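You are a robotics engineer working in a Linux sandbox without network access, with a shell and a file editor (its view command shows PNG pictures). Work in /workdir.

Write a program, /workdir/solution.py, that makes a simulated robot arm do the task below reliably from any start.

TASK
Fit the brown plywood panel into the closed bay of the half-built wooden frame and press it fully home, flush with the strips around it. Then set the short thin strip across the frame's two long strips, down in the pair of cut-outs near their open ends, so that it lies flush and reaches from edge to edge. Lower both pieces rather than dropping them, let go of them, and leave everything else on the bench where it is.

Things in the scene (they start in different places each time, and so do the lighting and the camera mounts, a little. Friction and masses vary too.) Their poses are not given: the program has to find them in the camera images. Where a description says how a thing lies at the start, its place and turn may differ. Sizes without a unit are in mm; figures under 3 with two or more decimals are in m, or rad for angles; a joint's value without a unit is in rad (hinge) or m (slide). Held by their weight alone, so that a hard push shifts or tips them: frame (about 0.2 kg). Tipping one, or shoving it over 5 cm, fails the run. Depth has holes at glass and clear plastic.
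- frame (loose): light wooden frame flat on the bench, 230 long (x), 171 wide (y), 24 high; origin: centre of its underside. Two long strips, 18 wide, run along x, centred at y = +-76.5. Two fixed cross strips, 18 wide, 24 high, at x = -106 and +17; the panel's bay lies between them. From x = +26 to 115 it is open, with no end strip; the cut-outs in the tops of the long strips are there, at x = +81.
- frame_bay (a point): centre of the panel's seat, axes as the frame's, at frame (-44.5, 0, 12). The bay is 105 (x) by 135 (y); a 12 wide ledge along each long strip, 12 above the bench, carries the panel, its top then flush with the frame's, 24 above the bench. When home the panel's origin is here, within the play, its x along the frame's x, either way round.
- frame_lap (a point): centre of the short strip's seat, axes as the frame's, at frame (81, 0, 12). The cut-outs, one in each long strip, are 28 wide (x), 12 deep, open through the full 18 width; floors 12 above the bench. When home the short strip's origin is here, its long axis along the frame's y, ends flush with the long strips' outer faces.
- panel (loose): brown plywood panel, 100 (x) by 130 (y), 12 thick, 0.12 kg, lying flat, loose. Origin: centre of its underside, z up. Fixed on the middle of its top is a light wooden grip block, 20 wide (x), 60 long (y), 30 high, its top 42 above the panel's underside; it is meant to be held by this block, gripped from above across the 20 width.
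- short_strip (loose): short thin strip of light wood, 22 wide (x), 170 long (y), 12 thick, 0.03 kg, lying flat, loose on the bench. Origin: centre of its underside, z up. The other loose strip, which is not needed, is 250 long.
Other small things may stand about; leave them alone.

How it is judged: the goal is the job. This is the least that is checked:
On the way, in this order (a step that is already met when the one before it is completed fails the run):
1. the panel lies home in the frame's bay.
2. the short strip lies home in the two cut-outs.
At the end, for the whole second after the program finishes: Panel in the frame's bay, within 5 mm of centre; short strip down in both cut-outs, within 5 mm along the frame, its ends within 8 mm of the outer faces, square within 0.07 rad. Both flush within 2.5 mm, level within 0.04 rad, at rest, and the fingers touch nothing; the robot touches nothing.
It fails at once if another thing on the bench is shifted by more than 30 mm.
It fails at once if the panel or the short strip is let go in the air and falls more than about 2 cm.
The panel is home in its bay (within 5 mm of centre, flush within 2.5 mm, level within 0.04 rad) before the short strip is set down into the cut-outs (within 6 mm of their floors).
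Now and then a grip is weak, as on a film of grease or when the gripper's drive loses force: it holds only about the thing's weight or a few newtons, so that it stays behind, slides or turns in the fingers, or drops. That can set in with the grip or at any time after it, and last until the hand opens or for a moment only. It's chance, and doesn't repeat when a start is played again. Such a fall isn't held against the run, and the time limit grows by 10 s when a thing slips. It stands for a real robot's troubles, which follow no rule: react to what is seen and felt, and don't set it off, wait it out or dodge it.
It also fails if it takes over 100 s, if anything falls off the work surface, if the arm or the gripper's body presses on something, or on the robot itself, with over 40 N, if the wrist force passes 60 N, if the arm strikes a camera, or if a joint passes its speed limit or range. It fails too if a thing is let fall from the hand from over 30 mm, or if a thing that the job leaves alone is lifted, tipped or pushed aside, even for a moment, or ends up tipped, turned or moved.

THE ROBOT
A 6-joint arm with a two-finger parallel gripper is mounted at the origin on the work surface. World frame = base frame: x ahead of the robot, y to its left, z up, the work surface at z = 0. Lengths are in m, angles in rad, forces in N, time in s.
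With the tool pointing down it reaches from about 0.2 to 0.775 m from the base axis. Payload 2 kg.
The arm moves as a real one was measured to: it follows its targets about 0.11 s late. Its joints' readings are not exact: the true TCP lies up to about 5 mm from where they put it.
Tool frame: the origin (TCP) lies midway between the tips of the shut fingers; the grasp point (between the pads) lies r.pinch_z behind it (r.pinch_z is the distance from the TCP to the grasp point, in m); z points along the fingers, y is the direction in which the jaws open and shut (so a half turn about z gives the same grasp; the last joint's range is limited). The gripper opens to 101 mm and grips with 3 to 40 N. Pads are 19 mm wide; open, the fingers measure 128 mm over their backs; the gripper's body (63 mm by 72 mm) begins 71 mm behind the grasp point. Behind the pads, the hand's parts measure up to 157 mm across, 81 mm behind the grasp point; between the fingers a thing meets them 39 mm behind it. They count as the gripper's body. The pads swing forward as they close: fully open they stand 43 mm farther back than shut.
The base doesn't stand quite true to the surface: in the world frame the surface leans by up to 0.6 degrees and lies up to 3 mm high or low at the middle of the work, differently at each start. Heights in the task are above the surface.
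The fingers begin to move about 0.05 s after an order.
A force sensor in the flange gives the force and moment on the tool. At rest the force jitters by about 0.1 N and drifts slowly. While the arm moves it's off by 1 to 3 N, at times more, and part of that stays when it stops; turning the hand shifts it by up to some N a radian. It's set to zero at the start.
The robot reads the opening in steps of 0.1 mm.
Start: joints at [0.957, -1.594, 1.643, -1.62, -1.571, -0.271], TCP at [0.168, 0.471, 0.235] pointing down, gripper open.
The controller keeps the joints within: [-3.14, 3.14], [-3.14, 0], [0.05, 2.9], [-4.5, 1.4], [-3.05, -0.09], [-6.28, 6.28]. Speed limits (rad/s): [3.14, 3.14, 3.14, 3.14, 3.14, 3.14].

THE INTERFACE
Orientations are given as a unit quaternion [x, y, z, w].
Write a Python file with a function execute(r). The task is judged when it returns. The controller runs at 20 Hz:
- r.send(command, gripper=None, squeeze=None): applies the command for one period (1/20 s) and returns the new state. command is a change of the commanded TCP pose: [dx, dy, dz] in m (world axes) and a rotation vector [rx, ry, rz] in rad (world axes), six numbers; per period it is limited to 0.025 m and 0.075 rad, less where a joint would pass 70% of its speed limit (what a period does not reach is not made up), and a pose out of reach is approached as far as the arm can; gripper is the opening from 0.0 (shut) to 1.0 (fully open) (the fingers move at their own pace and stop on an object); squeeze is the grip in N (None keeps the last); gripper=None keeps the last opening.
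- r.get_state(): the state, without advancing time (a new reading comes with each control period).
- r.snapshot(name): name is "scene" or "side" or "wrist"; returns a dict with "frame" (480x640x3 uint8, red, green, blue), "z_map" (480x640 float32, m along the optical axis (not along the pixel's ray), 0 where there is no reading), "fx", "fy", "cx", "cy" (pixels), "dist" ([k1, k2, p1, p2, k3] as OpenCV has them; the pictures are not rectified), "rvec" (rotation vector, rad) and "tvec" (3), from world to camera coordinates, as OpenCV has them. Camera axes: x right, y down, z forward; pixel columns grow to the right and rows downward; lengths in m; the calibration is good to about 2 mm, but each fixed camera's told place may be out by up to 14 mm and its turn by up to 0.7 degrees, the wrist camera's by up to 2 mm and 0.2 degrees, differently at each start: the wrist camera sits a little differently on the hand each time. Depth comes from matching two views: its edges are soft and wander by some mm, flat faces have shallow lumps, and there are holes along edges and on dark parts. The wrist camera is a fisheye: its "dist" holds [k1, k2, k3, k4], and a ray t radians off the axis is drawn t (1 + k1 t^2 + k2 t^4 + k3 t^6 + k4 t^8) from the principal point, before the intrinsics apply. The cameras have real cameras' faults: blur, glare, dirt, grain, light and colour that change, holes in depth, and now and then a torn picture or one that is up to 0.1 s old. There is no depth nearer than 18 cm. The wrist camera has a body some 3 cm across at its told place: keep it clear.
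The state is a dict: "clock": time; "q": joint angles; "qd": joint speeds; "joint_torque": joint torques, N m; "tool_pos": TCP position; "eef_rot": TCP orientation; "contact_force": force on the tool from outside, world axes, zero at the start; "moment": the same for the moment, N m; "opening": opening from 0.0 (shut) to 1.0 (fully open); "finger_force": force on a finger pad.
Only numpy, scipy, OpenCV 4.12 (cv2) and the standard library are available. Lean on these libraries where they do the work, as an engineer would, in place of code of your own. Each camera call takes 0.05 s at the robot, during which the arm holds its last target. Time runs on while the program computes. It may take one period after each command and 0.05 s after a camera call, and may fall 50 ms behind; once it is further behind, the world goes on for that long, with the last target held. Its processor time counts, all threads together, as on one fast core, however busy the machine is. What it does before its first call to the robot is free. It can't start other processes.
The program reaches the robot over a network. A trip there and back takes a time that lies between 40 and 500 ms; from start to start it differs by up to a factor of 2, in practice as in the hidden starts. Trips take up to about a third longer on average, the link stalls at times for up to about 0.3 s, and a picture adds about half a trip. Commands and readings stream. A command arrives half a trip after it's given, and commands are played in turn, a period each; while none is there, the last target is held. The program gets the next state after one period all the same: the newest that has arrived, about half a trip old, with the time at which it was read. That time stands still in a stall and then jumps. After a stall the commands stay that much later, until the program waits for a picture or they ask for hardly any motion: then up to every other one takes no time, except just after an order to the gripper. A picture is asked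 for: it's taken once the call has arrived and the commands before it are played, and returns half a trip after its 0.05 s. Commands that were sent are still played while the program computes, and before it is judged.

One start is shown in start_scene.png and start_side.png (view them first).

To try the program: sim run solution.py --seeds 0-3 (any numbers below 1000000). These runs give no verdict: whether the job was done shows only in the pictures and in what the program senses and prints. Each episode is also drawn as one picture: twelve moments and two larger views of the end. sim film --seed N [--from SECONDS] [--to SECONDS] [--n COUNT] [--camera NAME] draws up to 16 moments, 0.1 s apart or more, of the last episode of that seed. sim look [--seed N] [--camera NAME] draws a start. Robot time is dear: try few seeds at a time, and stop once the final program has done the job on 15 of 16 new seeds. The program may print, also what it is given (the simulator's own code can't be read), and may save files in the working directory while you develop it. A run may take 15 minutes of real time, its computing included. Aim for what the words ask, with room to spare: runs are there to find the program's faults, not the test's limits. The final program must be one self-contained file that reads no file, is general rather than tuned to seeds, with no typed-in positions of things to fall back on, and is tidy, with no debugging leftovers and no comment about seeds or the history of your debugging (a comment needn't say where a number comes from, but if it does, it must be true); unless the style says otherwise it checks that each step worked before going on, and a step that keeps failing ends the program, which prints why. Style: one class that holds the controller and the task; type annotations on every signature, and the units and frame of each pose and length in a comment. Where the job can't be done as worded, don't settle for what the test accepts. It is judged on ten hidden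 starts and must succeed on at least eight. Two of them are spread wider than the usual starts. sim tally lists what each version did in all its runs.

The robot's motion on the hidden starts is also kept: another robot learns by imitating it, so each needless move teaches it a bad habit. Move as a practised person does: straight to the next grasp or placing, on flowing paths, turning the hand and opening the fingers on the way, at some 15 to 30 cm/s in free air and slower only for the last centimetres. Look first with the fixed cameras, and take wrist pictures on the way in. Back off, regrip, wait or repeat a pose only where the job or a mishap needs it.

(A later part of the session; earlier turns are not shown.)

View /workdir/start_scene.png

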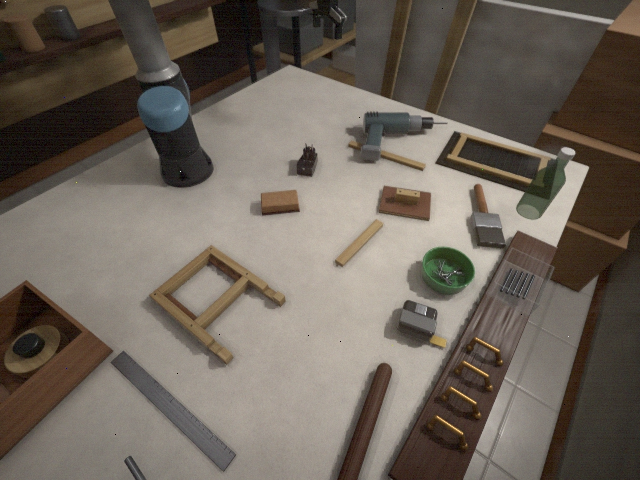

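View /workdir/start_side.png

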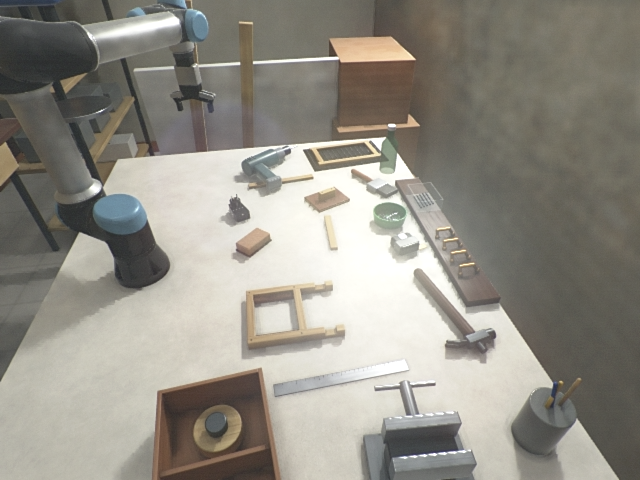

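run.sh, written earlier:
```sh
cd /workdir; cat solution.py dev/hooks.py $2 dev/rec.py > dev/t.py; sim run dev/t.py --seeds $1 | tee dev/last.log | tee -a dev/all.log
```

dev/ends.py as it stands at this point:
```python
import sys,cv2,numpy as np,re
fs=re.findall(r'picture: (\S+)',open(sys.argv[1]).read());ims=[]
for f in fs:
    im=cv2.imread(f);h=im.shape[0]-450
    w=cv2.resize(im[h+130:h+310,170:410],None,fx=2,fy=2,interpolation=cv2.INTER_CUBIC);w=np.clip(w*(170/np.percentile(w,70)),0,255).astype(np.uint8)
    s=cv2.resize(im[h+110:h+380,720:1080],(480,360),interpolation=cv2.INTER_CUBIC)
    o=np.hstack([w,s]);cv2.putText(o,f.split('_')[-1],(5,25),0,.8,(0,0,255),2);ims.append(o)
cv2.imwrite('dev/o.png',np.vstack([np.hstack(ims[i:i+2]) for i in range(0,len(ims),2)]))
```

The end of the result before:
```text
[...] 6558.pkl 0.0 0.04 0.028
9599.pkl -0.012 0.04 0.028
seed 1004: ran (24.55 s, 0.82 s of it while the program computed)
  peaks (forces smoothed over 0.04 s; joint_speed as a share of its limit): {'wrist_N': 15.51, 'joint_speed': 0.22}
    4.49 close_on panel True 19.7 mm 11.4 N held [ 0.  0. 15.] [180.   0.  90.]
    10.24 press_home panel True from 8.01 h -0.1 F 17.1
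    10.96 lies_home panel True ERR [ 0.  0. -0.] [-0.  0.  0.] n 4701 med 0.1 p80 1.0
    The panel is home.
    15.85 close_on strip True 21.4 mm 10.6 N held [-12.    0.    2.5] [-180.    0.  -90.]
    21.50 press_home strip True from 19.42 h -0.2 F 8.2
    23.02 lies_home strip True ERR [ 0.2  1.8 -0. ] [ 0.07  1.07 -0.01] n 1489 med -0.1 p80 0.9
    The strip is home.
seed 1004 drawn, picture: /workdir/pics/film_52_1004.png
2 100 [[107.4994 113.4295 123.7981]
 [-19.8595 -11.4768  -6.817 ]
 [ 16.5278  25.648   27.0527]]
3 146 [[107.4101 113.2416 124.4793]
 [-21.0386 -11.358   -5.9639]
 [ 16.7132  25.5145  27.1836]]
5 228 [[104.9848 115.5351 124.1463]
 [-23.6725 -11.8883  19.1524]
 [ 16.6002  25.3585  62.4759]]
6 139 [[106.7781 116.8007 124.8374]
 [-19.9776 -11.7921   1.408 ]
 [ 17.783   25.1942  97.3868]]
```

```bash
cd /workdir; bash dev/run.sh 40-41 dev/drop.py | grep -vE "locate frame|free_grip|drawn|LOG"
```

```text
seed 40: ran (24.49 s, 0.95 s of it while the program computed)
  peaks (forces smoothed over 0.04 s; joint_speed as a share of its limit): {'wrist_N': 16.97, 'joint_speed': 0.49}
  printed:
    0.31 survey    m0.64 m0.66 m0.76
    3.43 locate panel True [571.4 265.9  -0. ] [-0.   -0.    5.86] m0.76 0.9
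    4.93 close_on panel True 19.7 mm 11.1 N held [ 0.  0. 15.] [180.   0.  90.]
      FORCED DROP panel 0.04963334100599775
    The panel slipped from the fingers: looking for it again.
    8.54 lies_home panel False ERR [-1.3  9.3 41.7] [-0.01 -0.   -0.21] n 5628 med 0.8 p80 10.4
    8.54 find_fallen panel True  m0.17 m0.47
    8.54 locate panel True [542.3 -68.   14.3] [12.63 -0.04  0.45] m0.57 0.82
    8.54 search panel  [542.3 -68.   14.3] [12.63 -0.04  0.45]
    10.47 close_on panel True 19.7 mm 12.7 N held [ 0.  0. 15.] [180.   0.  90.]
    12.22 locate_held panel True [ 0.6 -1.1 15.3] [179.77   0.01  90.25] 0.82
    14.48 press_home panel True from 12.22 h -0.1 F 9.6
    15.34 lies_home panel True ERR [ 0.  0. -0.] [-0.  0.  0.] n 4604 med 0.2 p80 0.9
    The panel is home.
    17.57 locate strip True [461.4  69.6  -0.1] [  0.    -0.   129.93] m0.65 0.99
    19.04 close_on strip True 21.5 mm 11.1 N held [-0.   0.   2.5] [-180.    0.  -90.]
      FORCED DROP strip 0.007587067606249422
    The strip slipped from the fingers: looking for it again.
    22.93 locate strip True [668.3 -92.   11.8] [-0.03  1.33  0.65] m0.76 1.0
    22.93 lies_home strip True ERR [ 0.1  1.7 -0.1] [-0.    1.34  0.34] n 1531 med -0.1 p80 0.8
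    The strip is home.
seed 41: ran (36.98 s, 1.6 s of it while the program computed)
  peaks (forces smoothed over 0.04 s; joint_speed as a share of its limit): {'wrist_N': 16.62, 'joint_speed': 0.61}
  printed:
    0.21 survey    m0.55 m0.60 m0.74
    2.75 locate panel True [391.7 197.2  -0. ] [  0.    0.  118.2] m0.76 1.0
    4.19 close_on panel True 19.7 mm 11.3 N held [ 0.  0. 15.] [180.   0. -90.]
      FORCED DROP panel 0.09913324543518712
    The panel slipped from the fingers: looking for it again.
    7.72 lies_home panel False ERR [-10.   44.2  43.4] [  0.    -0.   168.37] n 3592 med -23.9 p80 24.4
    7.72 find_fallen panel True  m0.17 m0.75
    7.72 search panel  [504.9 -24.6  15.7] [-12.56  -2.44   0.27]
    9.32 locate panel True [504.5 -23.3  15.3] [-12.89  -1.27   5.66] m0.72 0.89
    10.76 close_on panel True 19.6 mm 13.7 N held [-0.  0. 15.] [180.   0.  90.]
    The panel slipped from the fingers: looking for it again.
    12.98 lies_home panel False ERR [-19.8 121.9  32.3] [-12.74  -1.24  -5.55] n 648 med -23.7 p80 24.3
    12.98 find_fallen panel True  m0.22 m0.63
    12.98 locate panel True [508.8 -16.9  14.6] [-12.31  -1.01   5.94] m0.74 1.0
    12.98 search panel  [508.8 -16.9  14.6] [-12.31  -1.01   5.94]
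    14.78 close_on panel True 19.6 mm 13.6 N held [ 0.  0. 15.] [180.   0.  90.]
    16.74 locate_held panel True [ 1.4  0.3 17.8] [-179.39   -0.06   90.05] 0.77
    18.52 press_home panel True from 16.74 h -0.0 F 13.9
    19.23 lies_home panel True ERR [0. 0. 0.] [ 0.  0. -0.] n 5244 med 0.2 p80 0.9
    The panel is home.
    22.10 locate strip True [602.1 258.5  -0.1] [  0.    -0.   129.26] m0.73 1.0
    23.43 close_on strip True 21.4 mm 10.5 N held [0.  0.  2.5] [-180.    0.  -90.]
      FORCED DROP strip 0.1280194291311913
    The strip slipped from the fingers: looking for it again.
    27.01 lies_home strip False ERR [ 0.4 82.7 50.2] [ -0.01  -0.   166.78] n 619 med 5.3 p80 22.7
    27.01 find_fallen strip True  m0.18 m0.77
    27.01 search strip  [655.  -12.2  14. ] [-6.01 26.01 -1.39]
    28.54 locate strip True [654.8 -10.2  14.4] [-7.26 27.38 -4.4 ] m0.77 0.97
    29.90 close_on strip True 21.3 mm 12.9 N held [-0.   0.   2.5] [180.   0.  90.]
    31.85 locate_held strip True [0.9 0.6 2.8] [179.75  -0.03  89.79] 1.0
    33.92 press_home strip True from 31.85 h -0.2 F 9.9
    35.45 locate strip True [ 671.1 -117.5   12. ] [-0.02  0.98 11.28] m0.75 1.0
    35.45 lies_home strip True ERR [ 0.2  0.3 -0. ] [-0.01  0.99 -0.03] n 1562 med -0.1 p80 0.9
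    The strip is home.
2 run
```

```bash
cd /workdir; md5sum solution.py; sim run solution.py --seeds 2000-2007 | tee dev/final3.log | grep -v drawn | grep -v printed;  sim run solution.py --seeds 2008-2015 | tee dev/final4.log | grep -v drawn | grep -v printed
python3 dev/ends.py dev/final3.log; cp dev/o.png dev/o3.png; python3 dev/ends.py dev/final4.log
python3 - <<'E'
import cv2,numpy as np,re
fs=re.findall(r'picture: (\S+)',open('dev/final3.log').read()+open('dev/final4.log').read());ims=[]
for f in fs:
    im=cv2.imread(f);a=cv2.cvtColor(im[:225,:300],6).astype(float);b=cv2.cvtColor(im[450:675,900:1200],6).astype(float)
    g=200/np.percentile(a,90);o=np.clip(np.dstack([b,b,a])*g,0,255).astype(np.uint8)[30:225,40:280]
    ims.append(cv2.resize(o,None,fx=2,fy=2,interpolation=cv2.INTER_CUBIC))
cv2.imwrite('dev/d.png',np.vstack([np.hstack(ims[i:i+4]) for i in range(0,16,4)]))
E
```

View /workdir/dev/o3.png

View /workdir/dev/o.png

View /workdir/dev/d.png

```text
96dc6545b19d863e2d3939ca90a1d7a9  solution.py
seed 2000: ran (27.82 s, 0.9 s of it while the program computed)
  peaks (forces smoothed over 0.04 s; joint_speed as a share of its limit): {'wrist_N': 18.37, 'joint_speed': 0.44}
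    The panel slipped from the fingers: looking for it again.
    The panel is home.
    The strip is home.
seed 2001: ran (22.91 s, 0.81 s of it while the program computed)
  peaks (forces smoothed over 0.04 s; joint_speed as a share of its limit): {'wrist_N': 25.11, 'joint_speed': 0.46}
    The panel is home.
    The strip is home.
seed 2002: ran (25.44 s, 0.77 s of it while the program computed)
  peaks (forces smoothed over 0.04 s; joint_speed as a share of its limit): {'wrist_N': 14.57, 'joint_speed': 0.24}
    The panel is home.
    The strip is home.
seed 2003: ran (22.58 s, 0.82 s of it while the program computed)
  peaks (forces smoothed over 0.04 s; joint_speed as a share of its limit): {'wrist_N': 21.22, 'joint_speed': 0.47}
    The panel is home.
    The strip is home.
seed 2004: ran (23.43 s, 0.76 s of it while the program computed)
  peaks (forces smoothed over 0.04 s; joint_speed as a share of its limit): {'wrist_N': 18.6, 'joint_speed': 0.36}
    The panel is home.
    The strip is home.
seed 2005: ran (25.95 s, 0.75 s of it while the program computed)
  peaks (forces smoothed over 0.04 s; joint_speed as a share of its limit): {'wrist_N': 18.21, 'joint_speed': 0.43}
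    The panel is home.
    The strip is home.
seed 2006: ran (24.59 s, 0.74 s of it while the program computed)
  peaks (forces smoothed over 0.04 s; joint_speed as a share of its limit): {'wrist_N': 29.91, 'joint_speed': 0.37}
    The panel is home.
    The strip is home.
seed 2007: ran (23.57 s, 0.76 s of it while the program computed)
  peaks (forces smoothed over 0.04 s; joint_speed as a share of its limit): {'wrist_N': 17.8, 'joint_speed': 0.47}
    The panel is home.
    The strip is home.
8 run
seed 2008: ran (35.88 s, 1.27 s of it while the program computed)
  peaks (forces smoothed over 0.04 s; joint_speed as a share of its limit): {'wrist_N': 28.82, 'joint_speed': 0.33}
    The panel stopped short of its seat: aligning it again.
    The panel does not lie home: looking for it again.
    The panel is home.
    The strip is home.
seed 2009: ran (23.6 s, 0.78 s of it while the program computed)
  peaks (forces smoothed over 0.04 s; joint_speed as a share of its limit): {'wrist_N': 22.68, 'joint_speed': 0.31}
    The panel is home.
    The strip is home.
seed 2010: ran (21.8 s, 0.78 s of it while the program computed)
  peaks (forces smoothed over 0.04 s; joint_speed as a share of its limit): {'wrist_N': 22.09, 'joint_speed': 0.45}
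    The panel is home.
    The strip is home.
seed 2011: ran (25.78 s, 0.74 s of it while the program computed)
  peaks (forces smoothed over 0.04 s; joint_speed as a share of its limit): {'wrist_N': 11.91, 'joint_speed': 0.28}
    The panel is home.
    The strip is home.
seed 2012: ran (25.3 s, 0.78 s of it while the program computed)
  peaks (forces smoothed over 0.04 s; joint_speed as a share of its limit): {'wrist_N': 19.78, 'joint_speed': 0.34}
    The panel is home.
    The strip is home.
seed 2013: ran (23.61 s, 0.71 s of it while the program computed)
  peaks (forces smoothed over 0.04 s; joint_speed as a share of its limit): {'wrist_N': 16.71, 'joint_speed': 0.34}
    The panel is home.
    The strip is home.
seed 2014: ran (23.24 s, 0.72 s of it while the program computed)
  peaks (forces smoothed over 0.04 s; joint_speed as a share of its limit): {'wrist_N': 23.72, 'joint_speed': 0.54}
    The panel is home.
    The strip is home.
seed 2015: ran (22.22 s, 0.77 s of it while the program computed)
  peaks (forces smoothed over 0.04 s; joint_speed as a share of its limit): {'wrist_N': 17.73, 'joint_speed': 0.39}
    The panel is home.
    The strip is home.
8 run
```

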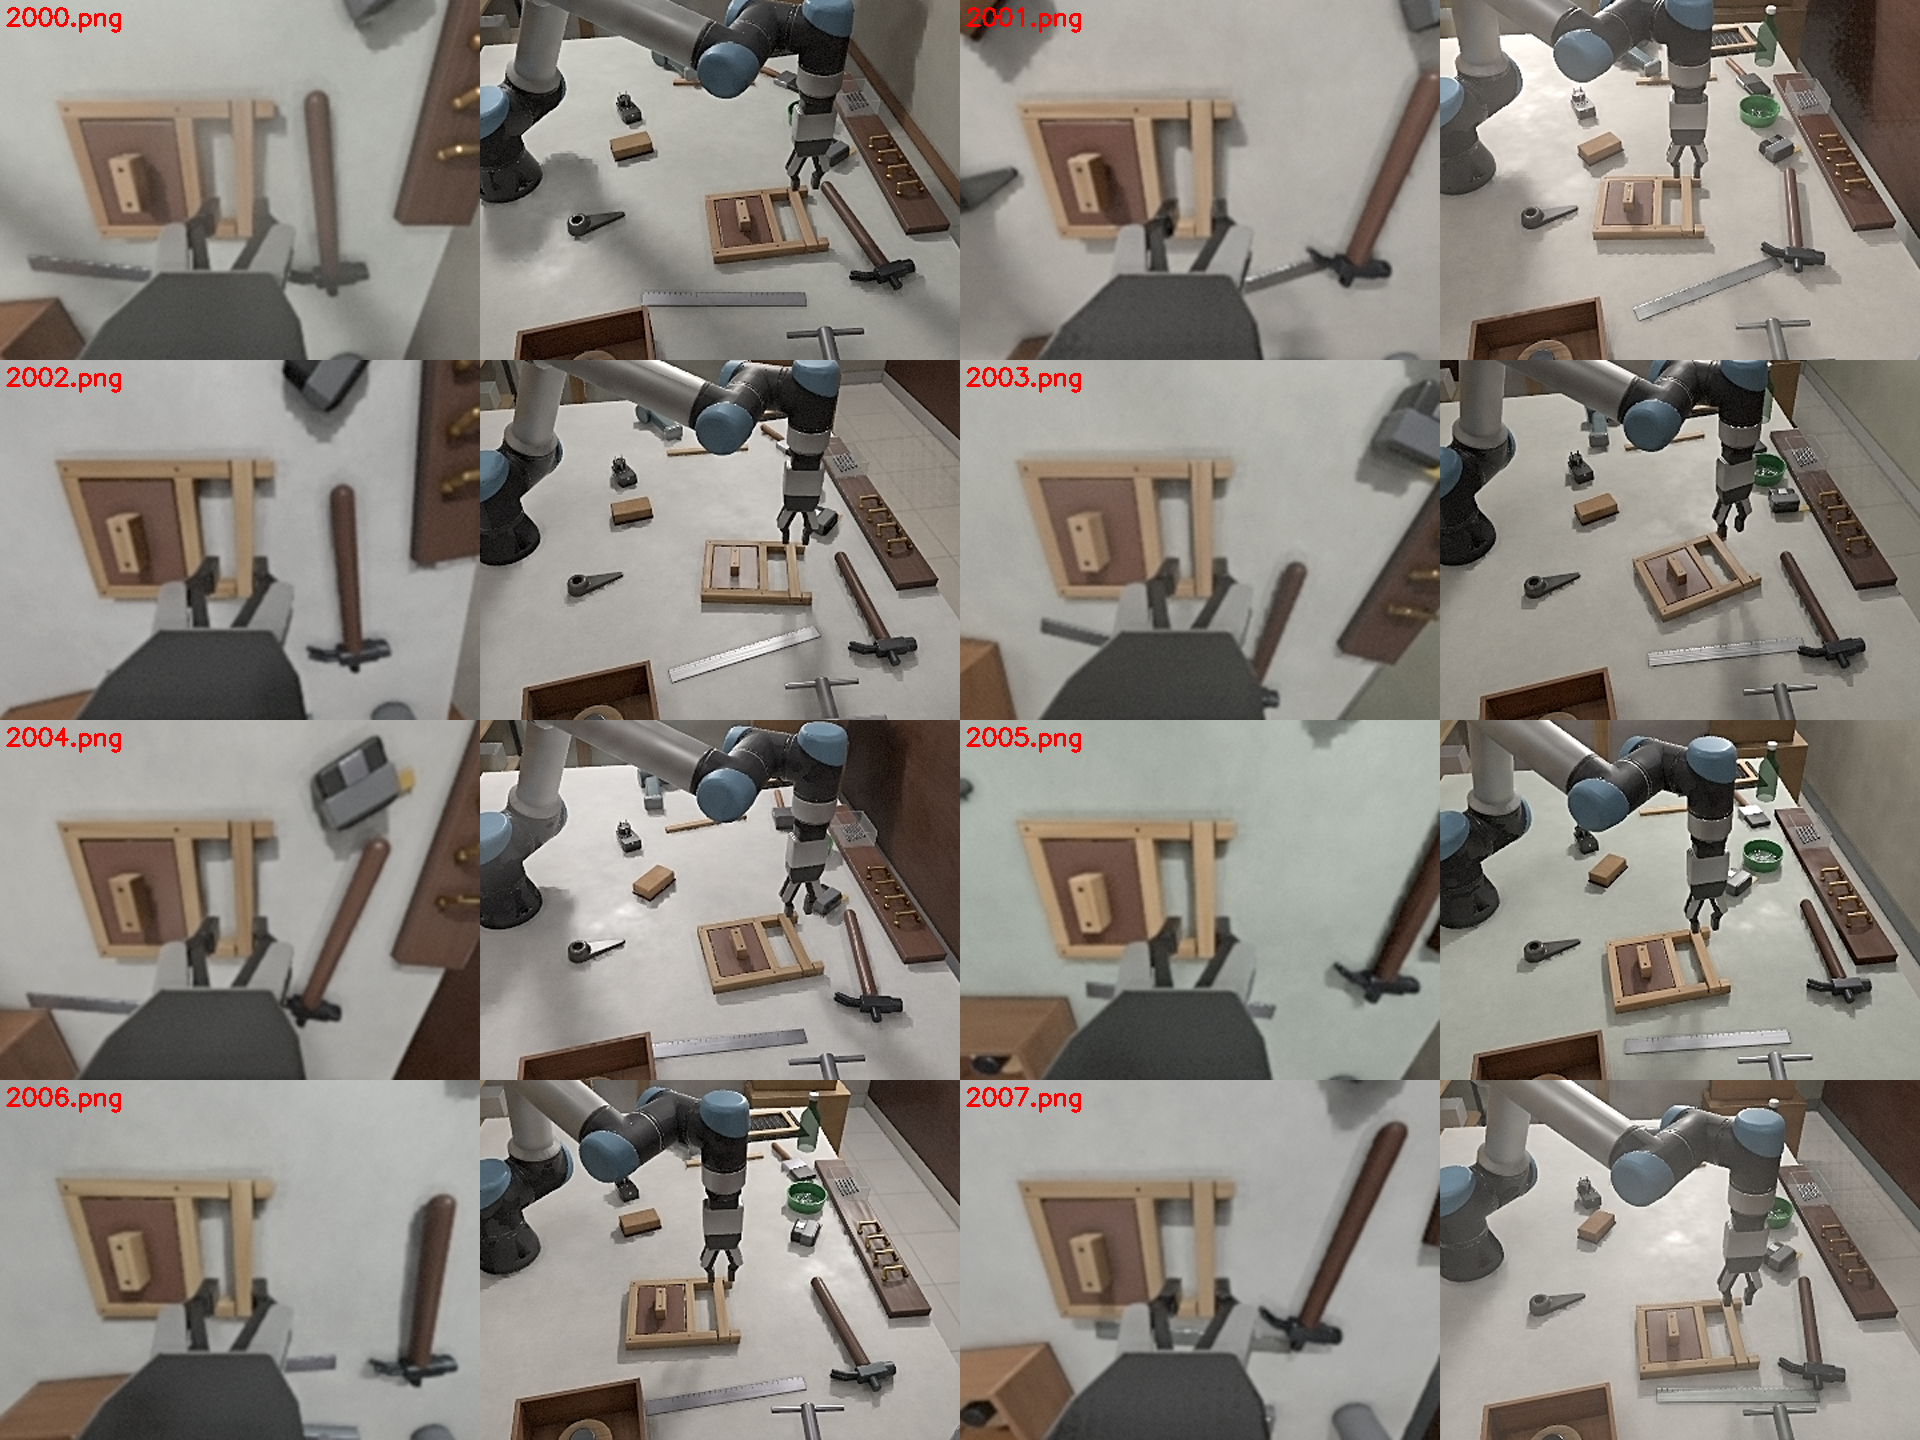

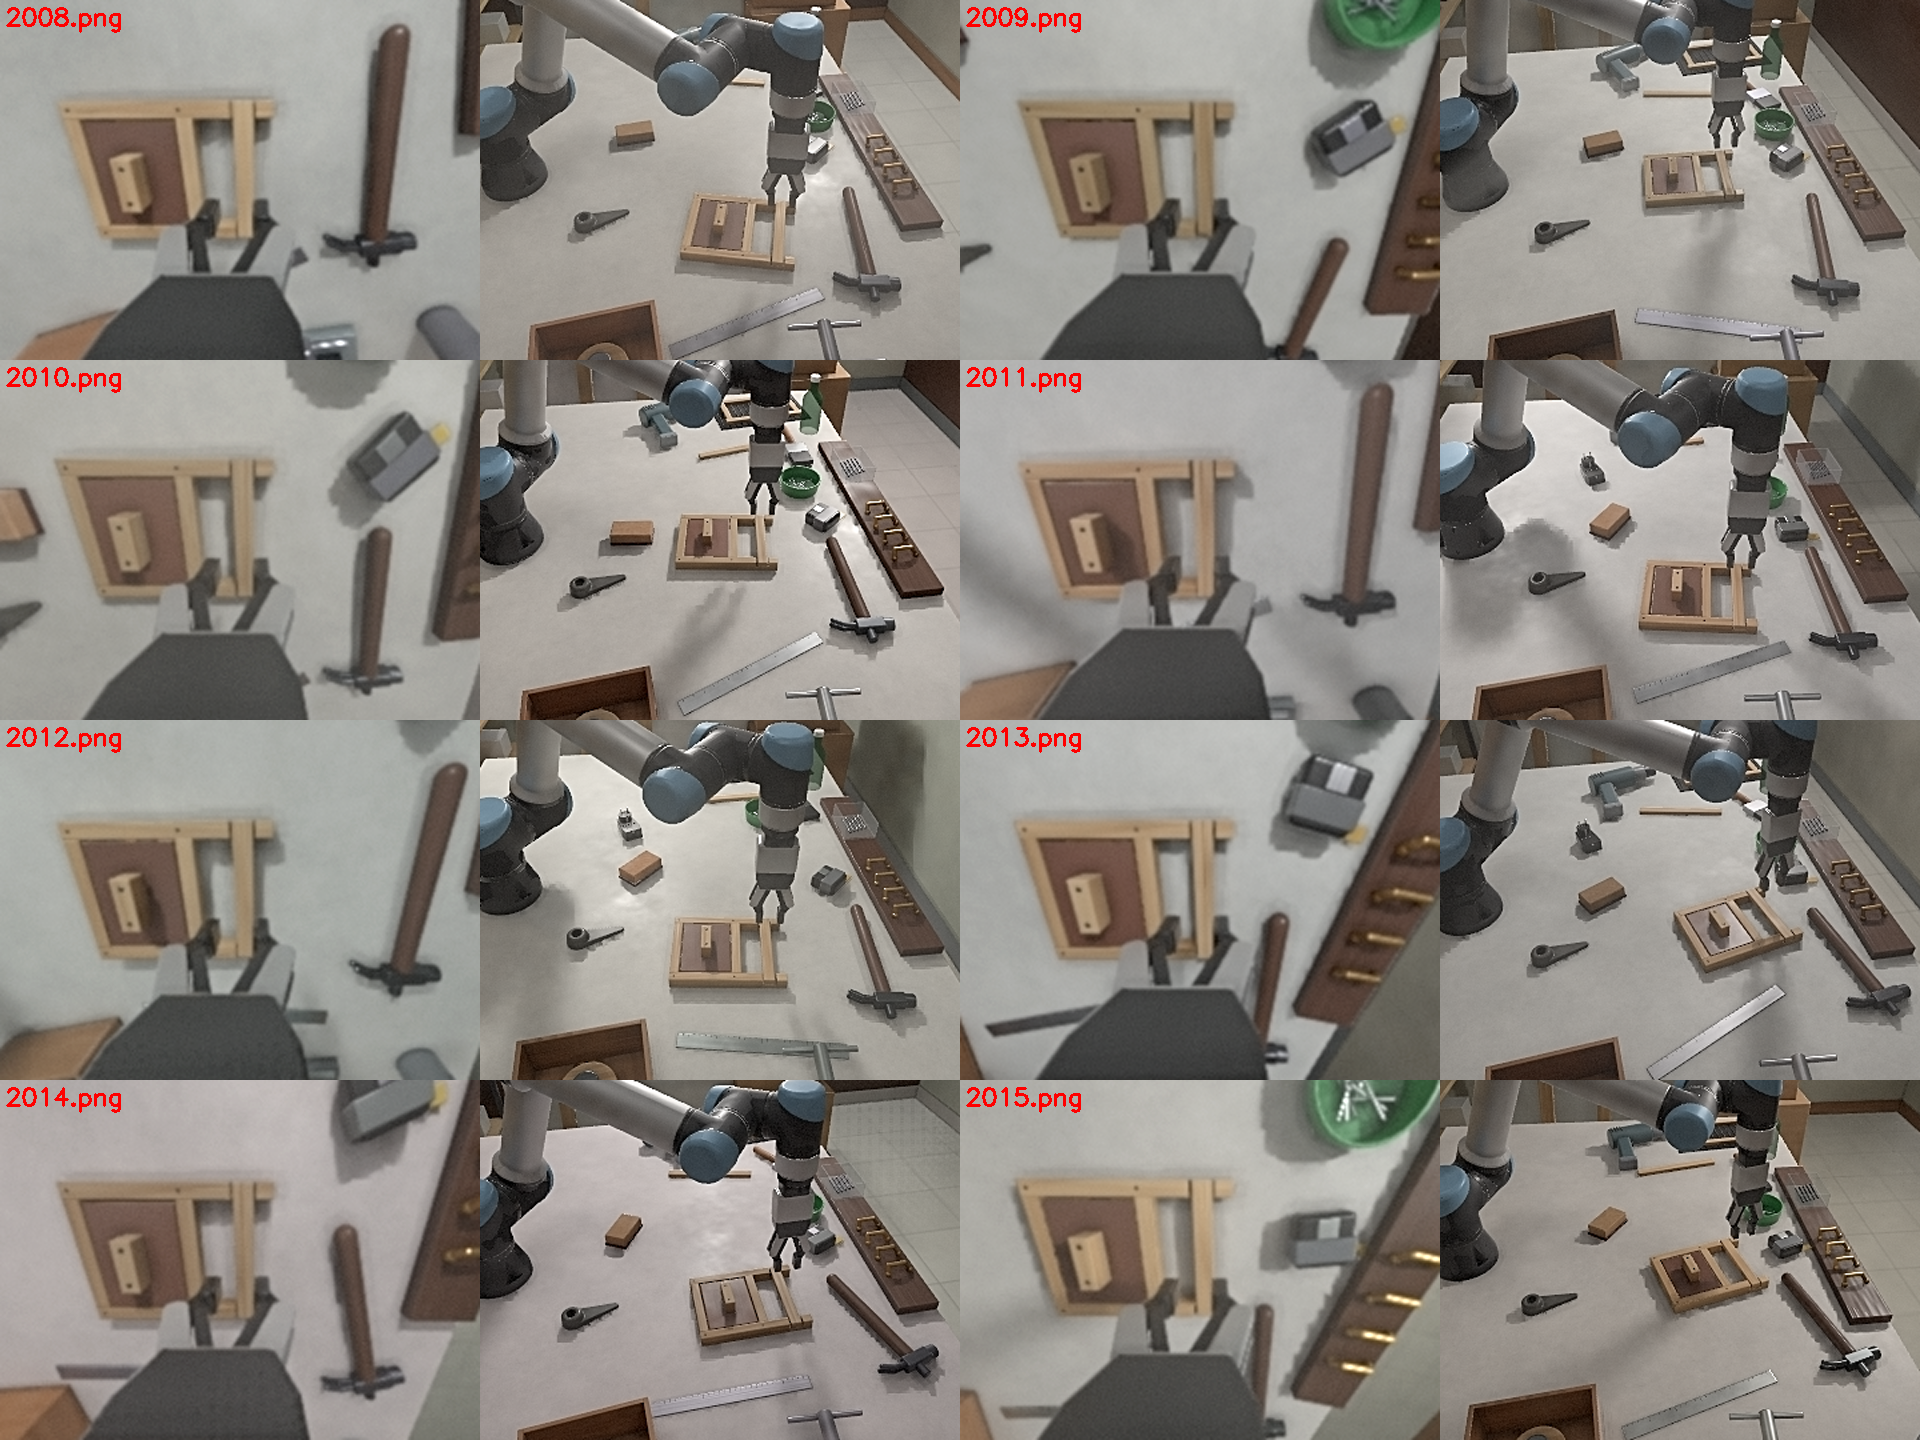

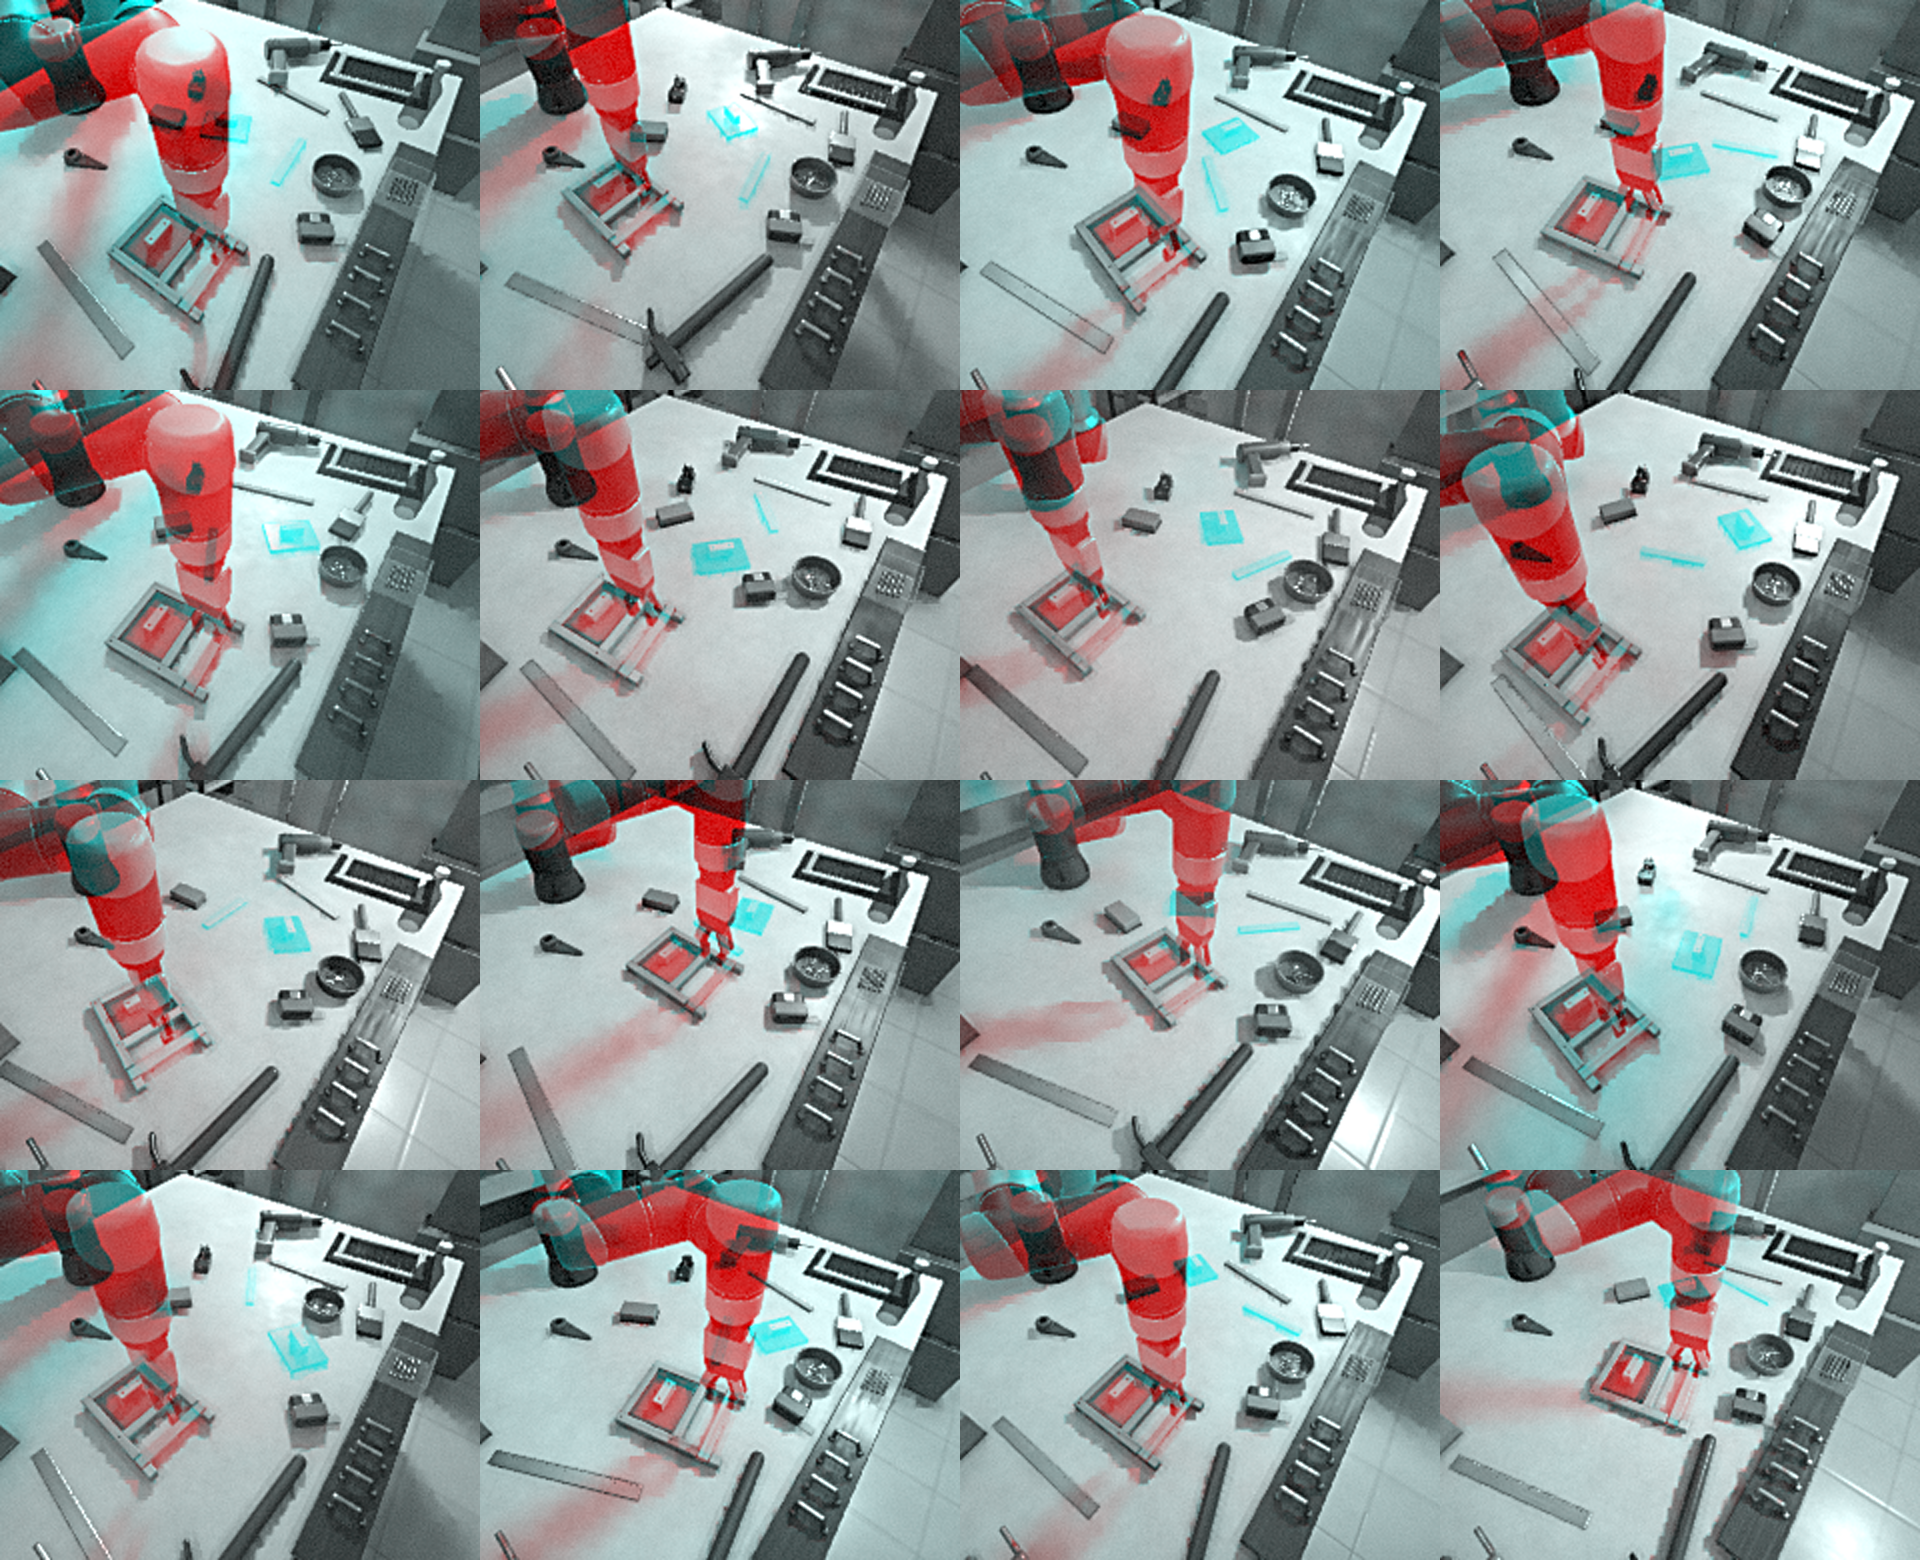

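```bash
cd /workdir; sim film --seed 2008 --from 4.5 --to 19.5 --n 16 --camera wrist; cp $(ls -t pics/part* | head -1) dev/o.png; sim tally | tail -30
```

View /workdir/dev/o.png

```text
picture: /workdir/pics/part_1_2008.png
versions 1-3: 13 runs
version 4, dev/t.py: 3 runs, on seeds 0-2; peak wrist force 26 N, highest fall 0 mm, largest shift of a thing to be left alone 0 mm
version 5, dev/t.py: 4 runs, on seeds 0-3; peak wrist force 21 N, highest fall 0 mm, largest shift of a thing to be left alone 0 mm
version 6, dev/t.py: 2 runs, on seeds 4-5; peak wrist force 17 N, highest fall 41 mm, largest shift of a thing to be left alone 0 mm
version 7, dev/t.py: 1 runs, on seeds 11; peak wrist force 30 N, highest fall 0 mm, largest shift of a thing to be left alone 0 mm
version 8, dev/t.py: 3 runs, on seeds 6-8; peak wrist force 19 N, highest fall 41 mm, largest shift of a thing to be left alone 0 mm
version 9, dev/t.py: 4 runs, on seeds 20-23; peak wrist force 37 N, highest fall 0 mm, largest shift of a thing to be left alone 0 mm
version 10, dev/t.py: 4 runs, on seeds 30-33; peak wrist force 21 N, highest fall 0 mm, largest shift of a thing to be left alone 0 mm
version 11, solution.py: 16 runs, on seeds 1000-1015; peak wrist force 25 N, highest fall 1 mm, largest shift of a thing to be left alone 9 mm
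version 12, dev/t.py: 1 runs, on seeds 1004; peak wrist force 16 N, highest fall 0 mm, largest shift of a thing to be left alone 9 mm
version 13, dev/t.py: 1 runs, on seeds 1004; peak wrist force 16 N, highest fall 0 mm, largest shift of a thing to be left alone 0 mm
version 14, dev/t.py: 2 runs, on seeds 40-41; peak wrist force 17 N, highest fall 46 mm, largest shift of a thing to be left alone 0 mm
version 15, solution.py as it stands: 16 runs, on seeds 2000-2015; peak wrist force 30 N, highest fall 0 mm, largest shift of a thing to be left alone 0 mm
```

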